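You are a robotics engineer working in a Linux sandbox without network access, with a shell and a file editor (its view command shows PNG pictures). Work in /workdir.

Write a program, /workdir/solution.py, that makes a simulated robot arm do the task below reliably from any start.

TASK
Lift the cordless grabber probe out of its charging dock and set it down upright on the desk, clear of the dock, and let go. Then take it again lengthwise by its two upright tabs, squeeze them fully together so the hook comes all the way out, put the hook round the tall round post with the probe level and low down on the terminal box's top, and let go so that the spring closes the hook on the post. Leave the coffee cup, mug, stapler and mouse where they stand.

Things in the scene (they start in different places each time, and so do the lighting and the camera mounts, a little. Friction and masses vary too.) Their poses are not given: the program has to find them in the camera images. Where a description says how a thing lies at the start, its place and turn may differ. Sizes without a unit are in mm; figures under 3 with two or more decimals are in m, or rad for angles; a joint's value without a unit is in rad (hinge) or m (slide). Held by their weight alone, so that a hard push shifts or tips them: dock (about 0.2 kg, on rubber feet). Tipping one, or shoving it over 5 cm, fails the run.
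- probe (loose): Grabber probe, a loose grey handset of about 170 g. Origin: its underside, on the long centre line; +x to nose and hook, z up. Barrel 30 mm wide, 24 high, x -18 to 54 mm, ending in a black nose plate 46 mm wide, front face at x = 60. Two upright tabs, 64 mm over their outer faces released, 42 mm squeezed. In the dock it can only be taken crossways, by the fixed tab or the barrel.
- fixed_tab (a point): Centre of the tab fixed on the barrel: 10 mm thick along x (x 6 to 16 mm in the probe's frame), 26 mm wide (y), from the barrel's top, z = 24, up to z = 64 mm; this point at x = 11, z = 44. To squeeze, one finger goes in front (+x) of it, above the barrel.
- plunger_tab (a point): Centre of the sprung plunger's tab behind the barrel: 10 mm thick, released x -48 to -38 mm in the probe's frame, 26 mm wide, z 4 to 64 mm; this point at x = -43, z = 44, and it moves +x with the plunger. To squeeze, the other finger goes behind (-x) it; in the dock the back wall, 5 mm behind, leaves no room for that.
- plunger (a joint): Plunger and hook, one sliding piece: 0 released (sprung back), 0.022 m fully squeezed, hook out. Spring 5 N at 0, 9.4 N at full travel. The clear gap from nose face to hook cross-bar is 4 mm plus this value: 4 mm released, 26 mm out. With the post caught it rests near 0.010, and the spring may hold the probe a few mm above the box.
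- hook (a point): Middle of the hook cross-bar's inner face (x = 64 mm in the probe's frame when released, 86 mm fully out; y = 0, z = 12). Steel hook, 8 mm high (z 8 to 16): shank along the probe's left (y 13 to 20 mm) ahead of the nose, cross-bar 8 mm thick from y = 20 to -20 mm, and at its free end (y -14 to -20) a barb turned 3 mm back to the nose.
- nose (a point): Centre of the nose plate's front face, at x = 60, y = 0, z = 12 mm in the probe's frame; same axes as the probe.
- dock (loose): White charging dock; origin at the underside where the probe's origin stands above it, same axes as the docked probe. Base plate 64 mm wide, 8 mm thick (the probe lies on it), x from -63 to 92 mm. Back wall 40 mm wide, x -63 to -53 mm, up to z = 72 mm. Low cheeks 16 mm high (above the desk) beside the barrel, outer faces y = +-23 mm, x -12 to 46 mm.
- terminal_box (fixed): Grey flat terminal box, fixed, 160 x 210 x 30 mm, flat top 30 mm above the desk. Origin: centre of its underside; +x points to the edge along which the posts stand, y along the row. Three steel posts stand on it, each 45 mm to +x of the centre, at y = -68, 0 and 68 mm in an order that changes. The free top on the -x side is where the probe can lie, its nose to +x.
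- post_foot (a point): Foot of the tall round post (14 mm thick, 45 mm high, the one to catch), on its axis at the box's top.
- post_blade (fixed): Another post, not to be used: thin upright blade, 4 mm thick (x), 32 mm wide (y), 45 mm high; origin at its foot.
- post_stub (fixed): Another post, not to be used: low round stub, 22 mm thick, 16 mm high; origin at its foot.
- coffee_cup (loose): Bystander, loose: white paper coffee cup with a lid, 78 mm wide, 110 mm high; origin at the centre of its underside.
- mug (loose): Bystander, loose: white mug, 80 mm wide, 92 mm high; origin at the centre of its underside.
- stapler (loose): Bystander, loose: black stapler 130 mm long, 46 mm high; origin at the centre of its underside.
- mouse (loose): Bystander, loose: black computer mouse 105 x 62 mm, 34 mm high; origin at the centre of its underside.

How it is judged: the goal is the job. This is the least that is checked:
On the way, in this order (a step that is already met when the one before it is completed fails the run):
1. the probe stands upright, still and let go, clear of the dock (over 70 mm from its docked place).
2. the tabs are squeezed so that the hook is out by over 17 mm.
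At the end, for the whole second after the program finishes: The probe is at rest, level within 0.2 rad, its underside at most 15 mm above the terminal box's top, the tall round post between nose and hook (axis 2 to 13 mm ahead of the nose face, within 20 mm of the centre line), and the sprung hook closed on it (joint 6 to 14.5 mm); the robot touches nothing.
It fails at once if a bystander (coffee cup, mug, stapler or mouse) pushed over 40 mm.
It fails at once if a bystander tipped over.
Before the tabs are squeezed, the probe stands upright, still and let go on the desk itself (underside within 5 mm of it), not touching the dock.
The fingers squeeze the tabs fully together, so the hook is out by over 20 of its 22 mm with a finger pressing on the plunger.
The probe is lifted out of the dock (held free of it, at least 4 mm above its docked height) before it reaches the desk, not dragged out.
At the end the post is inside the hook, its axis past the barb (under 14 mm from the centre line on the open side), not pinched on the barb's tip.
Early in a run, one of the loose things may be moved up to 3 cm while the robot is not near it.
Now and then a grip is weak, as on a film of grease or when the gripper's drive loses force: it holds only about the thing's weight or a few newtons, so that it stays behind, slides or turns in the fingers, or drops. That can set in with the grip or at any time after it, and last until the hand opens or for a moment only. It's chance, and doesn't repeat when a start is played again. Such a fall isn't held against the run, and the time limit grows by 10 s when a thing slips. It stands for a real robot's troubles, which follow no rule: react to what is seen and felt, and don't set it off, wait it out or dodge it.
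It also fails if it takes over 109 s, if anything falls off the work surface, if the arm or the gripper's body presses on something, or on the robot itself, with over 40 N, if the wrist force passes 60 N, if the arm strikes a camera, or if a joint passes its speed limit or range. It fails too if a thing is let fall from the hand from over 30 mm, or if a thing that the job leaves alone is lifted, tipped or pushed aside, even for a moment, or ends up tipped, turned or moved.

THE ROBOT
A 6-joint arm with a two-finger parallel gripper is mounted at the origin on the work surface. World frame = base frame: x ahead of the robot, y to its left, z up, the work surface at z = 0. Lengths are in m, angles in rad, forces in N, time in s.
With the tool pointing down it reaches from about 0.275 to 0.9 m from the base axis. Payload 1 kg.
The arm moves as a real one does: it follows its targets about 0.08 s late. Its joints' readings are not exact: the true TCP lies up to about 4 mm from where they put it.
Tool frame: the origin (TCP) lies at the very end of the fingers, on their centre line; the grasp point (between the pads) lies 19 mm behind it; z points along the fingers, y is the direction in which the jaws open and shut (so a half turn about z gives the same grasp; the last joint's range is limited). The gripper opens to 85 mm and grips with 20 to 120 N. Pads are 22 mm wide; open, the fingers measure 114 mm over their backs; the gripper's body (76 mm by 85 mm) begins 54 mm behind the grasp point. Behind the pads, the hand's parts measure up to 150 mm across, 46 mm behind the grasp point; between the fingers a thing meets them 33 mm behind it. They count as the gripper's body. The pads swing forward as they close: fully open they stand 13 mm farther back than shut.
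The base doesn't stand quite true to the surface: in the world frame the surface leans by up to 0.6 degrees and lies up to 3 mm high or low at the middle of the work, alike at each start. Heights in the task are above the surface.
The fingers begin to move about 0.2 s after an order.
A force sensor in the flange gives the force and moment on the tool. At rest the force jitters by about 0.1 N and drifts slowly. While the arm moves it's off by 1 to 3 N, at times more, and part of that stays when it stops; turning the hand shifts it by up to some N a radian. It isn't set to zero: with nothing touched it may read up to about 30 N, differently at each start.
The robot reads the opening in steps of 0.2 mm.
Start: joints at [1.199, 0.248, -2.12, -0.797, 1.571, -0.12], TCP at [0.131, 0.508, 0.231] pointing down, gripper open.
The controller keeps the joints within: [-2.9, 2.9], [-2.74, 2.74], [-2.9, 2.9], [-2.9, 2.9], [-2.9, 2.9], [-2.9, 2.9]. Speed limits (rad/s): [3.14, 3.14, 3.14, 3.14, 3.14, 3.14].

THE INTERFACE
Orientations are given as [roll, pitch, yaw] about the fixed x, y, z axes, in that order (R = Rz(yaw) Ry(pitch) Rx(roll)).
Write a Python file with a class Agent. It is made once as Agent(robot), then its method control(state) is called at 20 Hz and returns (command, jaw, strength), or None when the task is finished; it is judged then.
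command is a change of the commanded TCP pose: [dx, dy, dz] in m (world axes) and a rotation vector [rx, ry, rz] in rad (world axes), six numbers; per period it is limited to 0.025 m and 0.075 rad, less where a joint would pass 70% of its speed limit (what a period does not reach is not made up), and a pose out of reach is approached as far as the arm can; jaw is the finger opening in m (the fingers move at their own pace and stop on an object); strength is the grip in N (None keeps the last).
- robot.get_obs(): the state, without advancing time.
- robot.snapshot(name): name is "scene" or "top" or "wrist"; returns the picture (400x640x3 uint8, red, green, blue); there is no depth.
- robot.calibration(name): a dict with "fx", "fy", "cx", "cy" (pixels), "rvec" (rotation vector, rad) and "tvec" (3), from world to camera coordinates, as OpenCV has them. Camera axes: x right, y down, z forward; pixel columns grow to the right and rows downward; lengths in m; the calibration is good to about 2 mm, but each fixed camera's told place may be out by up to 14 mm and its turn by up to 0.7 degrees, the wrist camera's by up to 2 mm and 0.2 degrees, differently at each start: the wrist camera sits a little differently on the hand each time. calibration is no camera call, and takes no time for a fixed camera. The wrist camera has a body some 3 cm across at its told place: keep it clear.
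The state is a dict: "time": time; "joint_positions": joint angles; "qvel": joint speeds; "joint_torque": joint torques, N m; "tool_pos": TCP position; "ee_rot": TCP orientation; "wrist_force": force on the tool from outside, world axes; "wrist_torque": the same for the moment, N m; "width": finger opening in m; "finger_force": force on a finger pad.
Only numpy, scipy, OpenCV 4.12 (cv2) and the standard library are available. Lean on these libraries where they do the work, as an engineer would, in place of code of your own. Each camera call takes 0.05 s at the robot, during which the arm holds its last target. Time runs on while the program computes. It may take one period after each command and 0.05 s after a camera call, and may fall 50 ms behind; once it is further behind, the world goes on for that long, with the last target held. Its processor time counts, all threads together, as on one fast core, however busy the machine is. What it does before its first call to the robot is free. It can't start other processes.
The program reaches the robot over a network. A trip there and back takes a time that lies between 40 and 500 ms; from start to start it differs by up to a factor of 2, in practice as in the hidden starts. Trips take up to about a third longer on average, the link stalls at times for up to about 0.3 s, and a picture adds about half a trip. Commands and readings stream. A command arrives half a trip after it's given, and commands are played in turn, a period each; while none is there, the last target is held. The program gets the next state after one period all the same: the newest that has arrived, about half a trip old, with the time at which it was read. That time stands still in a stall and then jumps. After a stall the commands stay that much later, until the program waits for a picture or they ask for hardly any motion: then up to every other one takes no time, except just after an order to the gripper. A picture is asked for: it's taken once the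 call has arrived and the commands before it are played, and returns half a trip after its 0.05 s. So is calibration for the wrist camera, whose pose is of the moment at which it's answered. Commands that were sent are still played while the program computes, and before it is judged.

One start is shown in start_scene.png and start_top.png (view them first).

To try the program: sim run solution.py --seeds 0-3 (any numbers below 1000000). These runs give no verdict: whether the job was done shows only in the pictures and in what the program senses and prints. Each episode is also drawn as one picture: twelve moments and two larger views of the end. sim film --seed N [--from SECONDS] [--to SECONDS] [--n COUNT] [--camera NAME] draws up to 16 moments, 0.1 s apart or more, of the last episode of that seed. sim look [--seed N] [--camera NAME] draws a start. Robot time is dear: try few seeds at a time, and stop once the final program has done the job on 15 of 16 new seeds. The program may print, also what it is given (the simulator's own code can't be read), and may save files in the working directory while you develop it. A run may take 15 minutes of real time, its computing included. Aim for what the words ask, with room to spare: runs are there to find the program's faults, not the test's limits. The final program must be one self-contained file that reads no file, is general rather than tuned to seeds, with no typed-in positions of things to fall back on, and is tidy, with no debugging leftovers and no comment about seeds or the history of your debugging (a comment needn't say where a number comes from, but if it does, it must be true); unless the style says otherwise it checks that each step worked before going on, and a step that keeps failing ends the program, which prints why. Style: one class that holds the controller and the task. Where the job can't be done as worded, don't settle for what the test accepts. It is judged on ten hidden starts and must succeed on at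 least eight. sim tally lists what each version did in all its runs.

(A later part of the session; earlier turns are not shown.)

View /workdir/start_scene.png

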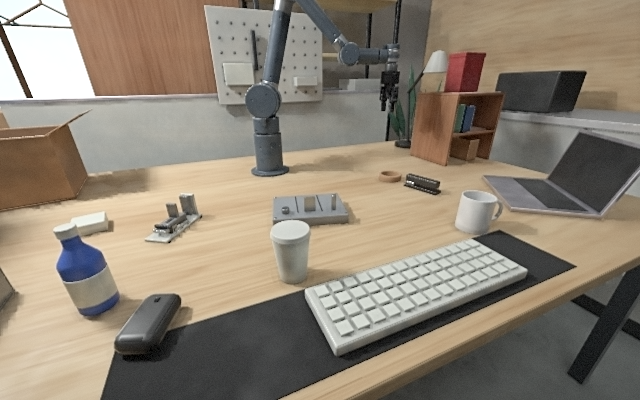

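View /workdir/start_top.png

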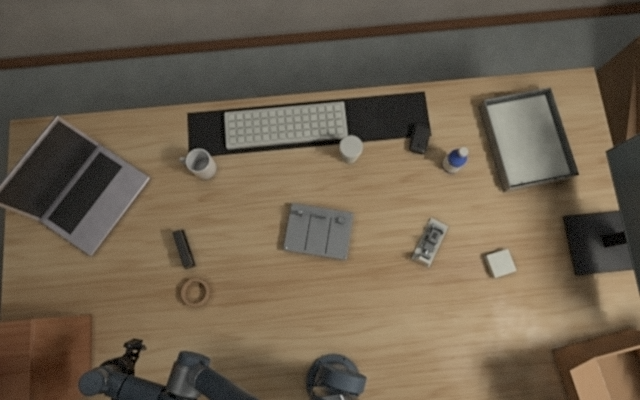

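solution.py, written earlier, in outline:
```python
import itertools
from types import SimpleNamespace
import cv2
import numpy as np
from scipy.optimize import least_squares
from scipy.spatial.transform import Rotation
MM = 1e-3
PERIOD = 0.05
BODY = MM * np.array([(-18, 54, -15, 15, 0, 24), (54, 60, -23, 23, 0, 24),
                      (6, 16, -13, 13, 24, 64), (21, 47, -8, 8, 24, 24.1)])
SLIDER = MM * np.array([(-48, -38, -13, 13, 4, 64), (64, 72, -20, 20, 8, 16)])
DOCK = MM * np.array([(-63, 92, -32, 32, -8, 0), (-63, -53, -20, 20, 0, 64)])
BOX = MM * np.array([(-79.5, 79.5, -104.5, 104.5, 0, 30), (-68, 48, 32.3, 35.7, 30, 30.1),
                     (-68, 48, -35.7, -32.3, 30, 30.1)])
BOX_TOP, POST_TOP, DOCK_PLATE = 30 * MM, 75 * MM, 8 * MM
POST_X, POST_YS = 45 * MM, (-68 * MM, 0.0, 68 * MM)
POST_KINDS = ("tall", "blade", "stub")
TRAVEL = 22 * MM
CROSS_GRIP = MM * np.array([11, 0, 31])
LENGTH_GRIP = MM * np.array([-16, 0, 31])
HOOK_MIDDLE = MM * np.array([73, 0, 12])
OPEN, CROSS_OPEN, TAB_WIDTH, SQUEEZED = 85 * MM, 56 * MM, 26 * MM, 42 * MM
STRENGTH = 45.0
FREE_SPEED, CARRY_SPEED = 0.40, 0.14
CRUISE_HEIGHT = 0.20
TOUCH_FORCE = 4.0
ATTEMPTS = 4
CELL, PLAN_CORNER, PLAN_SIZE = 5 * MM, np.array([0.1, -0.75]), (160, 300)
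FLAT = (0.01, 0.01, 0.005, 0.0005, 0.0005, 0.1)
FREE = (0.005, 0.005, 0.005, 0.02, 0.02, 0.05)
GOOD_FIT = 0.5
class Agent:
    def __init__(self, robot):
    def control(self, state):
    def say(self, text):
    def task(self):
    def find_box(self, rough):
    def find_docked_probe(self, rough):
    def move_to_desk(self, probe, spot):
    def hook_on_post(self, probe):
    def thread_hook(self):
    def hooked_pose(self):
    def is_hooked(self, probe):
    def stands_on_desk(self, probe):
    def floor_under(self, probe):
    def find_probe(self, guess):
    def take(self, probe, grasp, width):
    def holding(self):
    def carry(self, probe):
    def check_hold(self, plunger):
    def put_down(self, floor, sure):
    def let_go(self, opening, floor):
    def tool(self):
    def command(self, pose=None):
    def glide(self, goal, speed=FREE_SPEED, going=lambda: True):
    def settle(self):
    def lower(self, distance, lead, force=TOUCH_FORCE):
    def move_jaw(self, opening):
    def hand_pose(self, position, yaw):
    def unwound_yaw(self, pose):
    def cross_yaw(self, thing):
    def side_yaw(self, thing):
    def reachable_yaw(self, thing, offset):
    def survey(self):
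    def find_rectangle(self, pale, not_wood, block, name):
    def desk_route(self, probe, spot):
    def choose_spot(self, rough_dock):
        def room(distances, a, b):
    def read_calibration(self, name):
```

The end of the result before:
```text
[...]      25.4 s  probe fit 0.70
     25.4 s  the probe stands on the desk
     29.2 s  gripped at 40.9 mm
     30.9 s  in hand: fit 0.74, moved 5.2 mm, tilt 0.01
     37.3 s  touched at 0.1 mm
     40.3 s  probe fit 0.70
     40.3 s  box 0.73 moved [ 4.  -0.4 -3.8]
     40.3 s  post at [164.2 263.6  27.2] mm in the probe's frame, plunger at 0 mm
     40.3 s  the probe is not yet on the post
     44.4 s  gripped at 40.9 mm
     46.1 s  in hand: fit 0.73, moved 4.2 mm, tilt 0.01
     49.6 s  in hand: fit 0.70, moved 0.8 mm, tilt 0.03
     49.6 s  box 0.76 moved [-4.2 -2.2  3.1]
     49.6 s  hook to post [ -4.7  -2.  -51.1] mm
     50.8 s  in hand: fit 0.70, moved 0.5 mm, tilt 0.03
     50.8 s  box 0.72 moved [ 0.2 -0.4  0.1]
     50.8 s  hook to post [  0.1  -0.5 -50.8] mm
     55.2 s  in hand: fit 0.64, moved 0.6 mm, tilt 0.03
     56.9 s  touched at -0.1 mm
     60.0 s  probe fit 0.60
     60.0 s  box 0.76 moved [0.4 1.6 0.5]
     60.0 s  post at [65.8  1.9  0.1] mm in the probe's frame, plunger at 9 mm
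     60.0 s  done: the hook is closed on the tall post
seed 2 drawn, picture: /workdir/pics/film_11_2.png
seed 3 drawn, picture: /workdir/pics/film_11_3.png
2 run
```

```bash
cd /workdir; cat > show.py <<'E'
import pickle,sys,glob
from solution import *
def sheet(names,idx=None,out='m.png',cols=4,scale=1.0):
  tiles=[]
  for n in names:
    r=pickle.load(open(glob.glob(f'd/r_*{n}.pk')[0],'rb'));a=Agent(None);a.mount=r['mount'];a.lens=r['lens']
    for i,(t,im,tool,w) in enumerate(r['views']):
        if idx and i not in idx: continue
        v=SimpleNamespace(camera=tool@a.mount);o=cv2.resize(im[60:380,120:540,::-1],None,fx=scale,fy=scale,interpolation=cv2.INTER_CUBIC)
        F=[f for f in r['fits'] if f[0]==i]
        for f in ([max(F,key=lambda f:f[1])] if i<3 else [F[0],F[-1]] if len(F)==3 else F[-1:] if F else []):
            for p in (a.project(v,f[2],f[3])+.5-(120,60))*scale-.5: cv2.circle(o,tuple(np.round(p).astype(int)),0,(0,0,255),-1)
        cv2.putText(o,f'{n} #{i} {t:.1f}',(3,14),0,.5,(255,0,0));tiles.append(o)
  while len(tiles)%cols: tiles.append(tiles[0]*0)
  cv2.imwrite(out,np.vstack([np.hstack(tiles[i:i+cols]) for i in range(0,len(tiles),cols)]))
if __name__=='__main__':
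    idx=[int(x) for x in sys.argv[2].split(',')] if len(sys.argv)>2 else None
    sheet(sys.argv[1].split(','),idx,cols=2 if idx else 4,scale=2 if idx else 1)
E
python3 show.py 124 2,3,4,10,11,13
cat > lg.py <<'E'
import pickle,sys,glob,numpy as np
np.set_printoptions(precision=1,suppress=True)
r=pickle.load(open(glob.glob(f'd/r_*{sys.argv[1]}.pk')[0],'rb'))
for st,T,j in r['log'][::int(sys.argv[4]) if len(sys.argv)>4 else 1]:
    if float(sys.argv[2])<st['time']<float(sys.argv[3]): print('%.2f'%st['time'],st['tool_pos']*1e3,'%.1f'%(T[2,3]*1e3),st['wrist_force'],'w %.1f j %.1f ff %.0f'%(st['width']*1e3,j*1e3,st['finger_force']))
E
python3 lg.py 137 18 22.5; python3 lg.py 137 26 30 2
```

View /workdir/m.png

View /workdir/pics/film_11_3.png

```text
18.34 [434.  -90.1  53.1] 48.8 [ 8.6 -2.2 -0.9] w 25.2 j 0.0 ff 45
18.42 [433.8 -90.   52.9] 44.4 [ 8.2 -2.6 -1. ] w 25.2 j 0.0 ff 45
18.46 [433.7 -90.   52.8] 39.6 [ 8.4 -2.4 -1.2] w 25.2 j 0.0 ff 45
18.48 [433.7 -90.   52.8] 35.2 [ 8.6 -2.5 -1.3] w 25.2 j 0.0 ff 45
18.53 [433.7 -89.9  52.7] 32.0 [ 8.7 -2.5 -1.3] w 25.2 j 0.0 ff 45
18.62 [433.7 -89.9  52.7] 30.7 [ 8.6 -2.4 -1.1] w 25.2 j 0.0 ff 45
18.67 [433.6 -89.9  52.6] 30.7 [ 8.6 -2.3 -1.2] w 25.2 j 0.0 ff 45
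18.72 [433.8 -90.   52.4] 30.7 [ 8.  -2.3 -0.4] w 25.2 j 0.0 ff 45
18.77 [434.2 -90.1  51. ] 30.7 [ 7.9 -1.7  0.1] w 25.2 j 0.0 ff 45
18.81 [433.9 -90.   48.1] 30.7 [ 8.4 -1.8 -0.4] w 25.2 j 0.0 ff 45
18.83 [433.4 -89.8  45.7] 30.7 [ 8.4 -2.3 -0. ] w 25.2 j 0.0 ff 45
18.88 [432.1 -89.4  40.2] 30.7 [ 7.7 -1.7 -1.6] w 25.2 j 0.0 ff 45
18.96 [430.7 -88.9  32.7] 30.7 [ 7.7 -1.5 -1.7] w 25.2 j 0.0 ff 45
19.00 [430.5 -88.9  29.7] 30.7 [ 7.1 -2.  -2.5] w 25.2 j 0.0 ff 45
19.05 [431.8 -89.3  29.4] 30.7 [ 6.8 -1.7  1.2] w 25.2 j 0.0 ff 46
19.12 [432.5 -89.5  29.3] 30.7 [ 7.2 -1.5 -0.5] w 25.2 j 0.0 ff 46
19.17 [432.7 -89.6  29.3] 30.7 [ 7.  -1.9  0.3] w 25.2 j 0.0 ff 46
19.22 [432.7 -89.6  29.4] 30.7 [ 7.  -1.9 -0.9] w 25.2 j 0.0 ff 46
19.27 [432.8 -89.6  29.4] 30.7 [ 6.5 -1.8  0.1] w 25.2 j 0.0 ff 46
19.32 [432.9 -89.7  29.4] 30.7 [ 7.2 -2.2 -0.5] w 25.2 j 0.0 ff 46
19.35 [432.9 -89.7  29.4] 30.7 [ 6.9 -1.9 -0.5] w 25.2 j 0.0 ff 46
19.40 [433.  -89.7  29.4] 30.7 [ 7.2 -2.3 -1.1] w 25.2 j 0.0 ff 46
19.47 [433.1 -89.7  29.4] 30.7 [ 7.2 -1.8 -0.9] w 25.2 j 0.0 ff 46
19.52 [433.1 -89.7  29.4] 30.7 [ 7.2 -2.1 -1. ] w 25.2 j 0.0 ff 46
19.57 [433.1 -89.8  29.4] 30.7 [ 7.1 -1.9 -1.2] w 25.2 j 0.0 ff 46
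19.60 [433.2 -89.8  29.4] 30.7 [ 7.1 -2.2 -1.1] w 25.2 j 0.0 ff 46
19.61 [433.2 -89.8  29.4] 30.7 [ 6.9 -2.1 -0.9] w 25.2 j 0.0 ff 46
19.66 [433.2 -89.8  29.4] 30.7 [ 7.  -2.1 -1.1] w 25.2 j 0.0 ff 46
19.77 [433.2 -89.8  29.4] 30.7 [ 7.4 -2.1 -1. ] w 25.2 j 0.0 ff 46
19.82 [433.2 -89.8  29.4] 30.7 [ 7.1 -2.  -1.2] w 25.2 j 0.0 ff 46
19.87 [433.3 -89.8  29.5] 30.7 [ 7.4 -2.1 -0.9] w 25.2 j 0.0 ff 46
19.92 [433.4 -89.8  29.7] 30.7 [ 7.4 -1.9 -0.7] w 25.2 j 0.0 ff 46
19.97 [433.4 -89.9  29.8] 30.7 [ 7.1 -1.7 -0.7] w 25.2 j 0.0 ff 45
20.02 [433.5 -89.9  29.9] 30.7 [ 7.5 -1.3 -0.7] w 25.2 j 0.0 ff 45
20.06 [433.5 -89.9  29.9] 30.7 [ 7.2 -1.4 -0.7] w 25.2 j 0.0 ff 45
20.11 [433.5 -89.9  30. ] 30.4 [ 7.  -1.6 -0.9] w 25.2 j 0.0 ff 45
20.12 [433.5 -89.9  30. ] 30.1 [ 7.3 -1.6 -1. ] w 25.2 j 0.0 ff 45
20.17 [433.5 -89.9  30. ] 29.8 [ 7.3 -1.5 -0.6] w 25.2 j 0.0 ff 45
20.22 [433.6 -89.9  30. ] 29.6 [ 7.1 -1.7 -0.8] w 25.2 j 0.0 ff 45
20.32 [433.6 -89.9  30. ] 29.3 [ 7.  -1.7 -1. ] w 25.2 j 0.0 ff 45
20.37 [433.6 -89.9  30. ] 29.0 [ 7.1 -1.8 -0.6] w 25.2 j 0.0 ff 45
20.42 [433.6 -89.9  30. ] 28.7 [ 7.1 -1.7 -1.2] w 25.2 j 0.0 ff 45
20.47 [433.6 -89.9  30. ] 28.4 [ 7.1 -1.6 -1. ] w 25.2 j 0.0 ff 45
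20.52 [433.6 -89.9  30. ] 28.1 [ 6.9 -1.6 -0.9] w 25.2 j 0.0 ff 45
20.57 [433.7 -89.9  30. ] 28.0 [ 7.3 -1.6 -0.8] w 25.2 j 0.0 ff 45
20.60 [433.8 -90.   30.1] 28.0 [ 7.2 -1.8 -0.9] w 25.2 j 0.0 ff 45
20.65 [433.9 -90.   30.2] 28.0 [ 7.  -1.7 -1. ] w 25.2 j 0.0 ff 45
20.72 [434.3 -90.1  30.2] 28.0 [ 6.7 -1.8 -0.5] w 25.2 j 0.0 ff 45
20.74 [434.3 -90.2  30. ] 28.0 [ 6.6 -1.9 -0.6] w 25.2 j 0.0 ff 45
20.79 [434.1 -90.1  29.5] 27.7 [ 7.2 -2.1 -1.6] w 25.2 j 0.0 ff 45
20.86 [434.3 -90.1  29.2] 27.4 [ 5.9 -1.9  2.7] w 25.2 j 0.0 ff 46
20.91 [434.5 -90.2  29.2] 29.2 [ 5.4 -1.2  6.3] w 25.2 j 0.0 ff 46
20.97 [434.8 -90.3  29.2] 29.2 [ 4.6 -0.6  9.4] w 25.2 j 25.2 ff 47
21.01 [434.8 -90.3  29.2] 29.2 [ 4.5 -0.8  9.8] w 25.2 j 27.7 ff 47
21.03 [434.8 -90.3  29.2] 29.2 [ 4.6 -0.6 10. ] w 25.2 j 30.2 ff 47
21.08 [434.9 -90.3  29.2] 29.2 [ 4.2 -0.7  9.7] w 25.2 j 32.7 ff 47
21.15 [434.9 -90.3  29.2] 29.2 [ 4.5 -0.9  9.6] w 25.2 j 35.2 ff 47
21.21 [434.9 -90.3  29.2] 29.2 [ 4.1 -0.6 10.8] w 25.2 j 37.7 ff 47
21.26 [435.1 -90.3  29.2] 29.2 [ 3.7 -0.5 12.3] w 25.2 j 40.2 ff 47
21.30 [435.1 -90.3  29.1] 29.2 [ 4.6 -1.1 10.9] w 25.2 j 42.7 ff 47
21.35 [435.1 -90.3  29.2] 29.2 [ 5.7 -1.3  6.7] w 25.2 j 45.2 ff 47
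21.42 [435.1 -90.3  29.2] 29.2 [ 6.2 -1.4  6.4] w 25.2 j 47.7 ff 46
21.45 [435.1 -90.3  29.2] 29.2 [ 6.3 -1.5  6. ] w 25.2 j 50.2 ff 46
21.50 [435.1 -90.3  29.2] 29.2 [ 6.1 -1.4  6. ] w 25.2 j 52.7 ff 46
21.54 [435.  -90.3  29. ] 29.2 [ 7.3 -1.4  0.7] w 26.6 j 55.2 ff 0
21.59 [434.2 -90.2  28.3] 29.2 [ 6.9 -1.9 -0.2] w 29.1 j 56.0 ff 0
21.67 [434.3 -90.1  28.3] 29.2 [ 7.8 -1.6  0.7] w 32.6 j 56.0 ff 0
21.72 [433.8 -90.1  28. ] 29.2 [ 7.5 -2.1  1.3] w 35.0 j 56.0 ff 0
21.77 [433.7 -89.9  27.9] 29.2 [ 7.8 -1.6  0.9] w 37.5 j 56.0 ff 0
21.80 [433.7 -90.   28. ] 29.2 [ 7.9 -1.9  0.8] w 39.6 j 56.0 ff 0
21.85 [433.8 -90.   28.1] 29.2 [ 8.1 -1.7  1. ] w 42.1 j 56.0 ff 0
21.89 [433.8 -89.9  28.2] 29.2 [ 8.1 -1.7  0.7] w 44.1 j 56.0 ff 0
21.94 [433.8 -90.   28.3] 29.2 [ 7.6 -1.4  0.9] w 46.7 j 56.0 ff 0
22.01 [433.9 -90.   28.4] 29.2 [ 7.9 -1.7  1.1] w 49.9 j 56.0 ff 0
22.07 [433.9 -90.   28.5] 29.2 [ 7.9 -1.4  0.6] w 51.7 j 56.0 ff 0
22.12 [433.8 -90.   28.5] 29.2 [ 7.8 -1.8  0.6] w 54.2 j 56.0 ff 0
22.15 [433.9 -90.   28.5] 31.2 [ 7.9 -1.8  0.6] w 55.1 j 56.0 ff 0
22.15 [433.9 -90.   28.5] 36.5 [ 7.9 -1.8  0.6] w 55.1 j 56.0 ff 0
22.20 [433.9 -90.   28.5] 44.2 [ 7.5 -1.5  0.5] w 56.0 j 56.0 ff 0
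22.29 [433.8 -90.   28.5] 53.3 [ 7.6 -1.8  0.9] w 56.0 j 56.0 ff 0
22.37 [433.8 -90.   28.6] 62.8 [ 8.1 -1.7  0.5] w 56.0 j 56.0 ff 0
22.42 [433.8 -90.   28.5] 72.0 [ 7.6 -1.8  0.9] w 56.0 j 56.0 ff 0
22.47 [433.9 -90.   28.6] 79.6 [ 7.8 -1.7  0.8] w 56.0 j 56.0 ff 0
26.11 [408.7 -81.3  79.6] 76.0 [7.2 1.2 0.3] w 85.1 j 85.0 ff 0
26.21 [409.4 -82.5  76.2] 76.0 [ 7.8 -0.2  0. ] w 85.1 j 85.0 ff 0
26.32 [410.1 -83.   76.1] 73.9 [ 7.8 -0.1  0.3] w 85.1 j 85.0 ff 0
26.43 [410.3 -83.3  76.1] 69.6 [ 7.2 -0.3  0.3] w 85.1 j 85.0 ff 0
26.52 [410.5 -83.5  76.2] 65.3 [7.2 0.3 0.2] w 85.1 j 85.0 ff 0
26.59 [410.5 -83.6  76.2] 61.2 [7.6 0.4 0.2] w 85.1 j 85.0 ff 0
26.73 [411.3 -83.8  76. ] 61.0 [ 7.3 -0.6  1. ] w 85.1 j 85.0 ff 0
26.81 [410.8 -83.7  71.9] 56.9 [ 7.9 -0.7  0.5] w 85.1 j 85.0 ff 0
26.92 [410.5 -83.7  67.1] 52.8 [ 7.7 -0.4  0.2] w 85.1 j 85.0 ff 0
27.02 [410.7 -83.8  63.3] 48.5 [ 7.3 -0.3  0.6] w 85.1 j 85.0 ff 0
27.12 [410.  -83.6  60.5] 45.5 [ 7.2 -0.5  0.3] w 85.1 j 85.0 ff 0
27.22 [411.2 -83.9  59.6] 44.6 [ 7.7 -0.9  0.5] w 85.1 j 85.0 ff 0
27.32 [410.7 -83.7  54.8] 40.4 [ 7.2 -0.4  0. ] w 85.1 j 85.0 ff 0
27.43 [410.6 -83.6  50.3] 36.1 [ 7.2 -0.6 -0.1] w 85.1 j 85.0 ff 0
27.48 [410.6 -83.7  47.7] 32.8 [ 7.7 -0.1  0.4] w 85.1 j 85.0 ff 0
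27.62 [410.5 -83.6  45.1] 30.1 [ 8.  -0.2 -0.1] w 85.1 j 85.0 ff 0
27.68 [411.3 -83.9  44.6] 29.6 [ 7.8 -1.2  1.1] w 85.1 j 85.0 ff 0
27.82 [410.7 -83.7  38.4] 29.5 [ 7.4 -1.   0.9] w 85.1 j 85.0 ff 0
27.92 [410.4 -83.6  34.6] 29.5 [ 7.6 -0.4  0.9] w 85.1 j 85.0 ff 0
27.98 [410.6 -83.7  32.5] 29.5 [ 7.9 -1.   0.2] w 85.1 j 85.0 ff 0
28.12 [410.4 -83.6  29.6] 29.5 [ 7.1 -0.6 -0. ] w 85.1 j 0.0 ff 0
28.19 [410.5 -83.7  29.6] 29.5 [ 7.3 -0.4  0.5] w 85.1 j 0.0 ff 0
28.31 [410.6 -83.7  29.7] 29.5 [ 7.6 -0.1  0.3] w 85.1 j 0.0 ff 0
28.39 [410.6 -83.7  29.7] 29.5 [ 7.6 -0.4  0.5] w 85.1 j 0.0 ff 0
28.51 [410.7 -83.7  29.7] 29.5 [7.8 0.1 0.6] w 85.1 j 0.0 ff 0
28.62 [410.8 -83.7  29.7] 29.5 [ 7.9 -0.3  0.3] w 85.1 j 0.0 ff 0
28.73 [410.8 -83.7  29.7] 29.5 [ 7.5 -0.2  0.4] w 72.8 j 0.0 ff 0
28.78 [410.9 -83.7  29.7] 29.5 [ 8.6 -0.4  0.6] w 64.6 j 0.0 ff 2
28.86 [414.3 -85.   32.2] 29.5 [11.1 -1.8 10.7] w 53.7 j 0.0 ff 10
28.98 [417.6 -86.2  34.6] 29.5 [ 8.1 -1.  24.7] w 40.9 j 0.0 ff 47
29.09 [417.6 -86.2  34.6] 29.5 [ 8.1 -0.9 26. ] w 40.9 j 0.0 ff 47
29.22 [417.6 -86.2  34.7] 30.2 [ 8.3 -0.6 25.5] w 40.9 j 0.0 ff 47
29.32 [417.6 -86.2  34.6] 35.5 [ 8.  -0.3 25.2] w 40.9 j 0.0 ff 47
29.43 [417.6 -86.2  34.6] 44.9 [ 7.9 -0.3 25.2] w 40.9 j 0.0 ff 47
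29.52 [417.6 -86.2  34.7] 57.0 [ 8.4 -0.3 25. ] w 40.9 j 0.0 ff 47
29.60 [417.6 -86.2  34.7] 70.4 [ 8.4 -0.6 24.8] w 40.9 j 0.0 ff 47
29.73 [414.9 -85.3  34.9] 83.8 [ 8.7 -0.9  2.4] w 40.7 j 0.0 ff 45
29.80 [410.9 -83.8  37.1] 95.9 [ 6.4  0.2 -3.5] w 40.5 j 0.0 ff 46
29.92 [411.7 -84.1  50.5] 105.3 [ 9.2 -0.9 -1.7] w 40.5 j 0.0 ff 46
```

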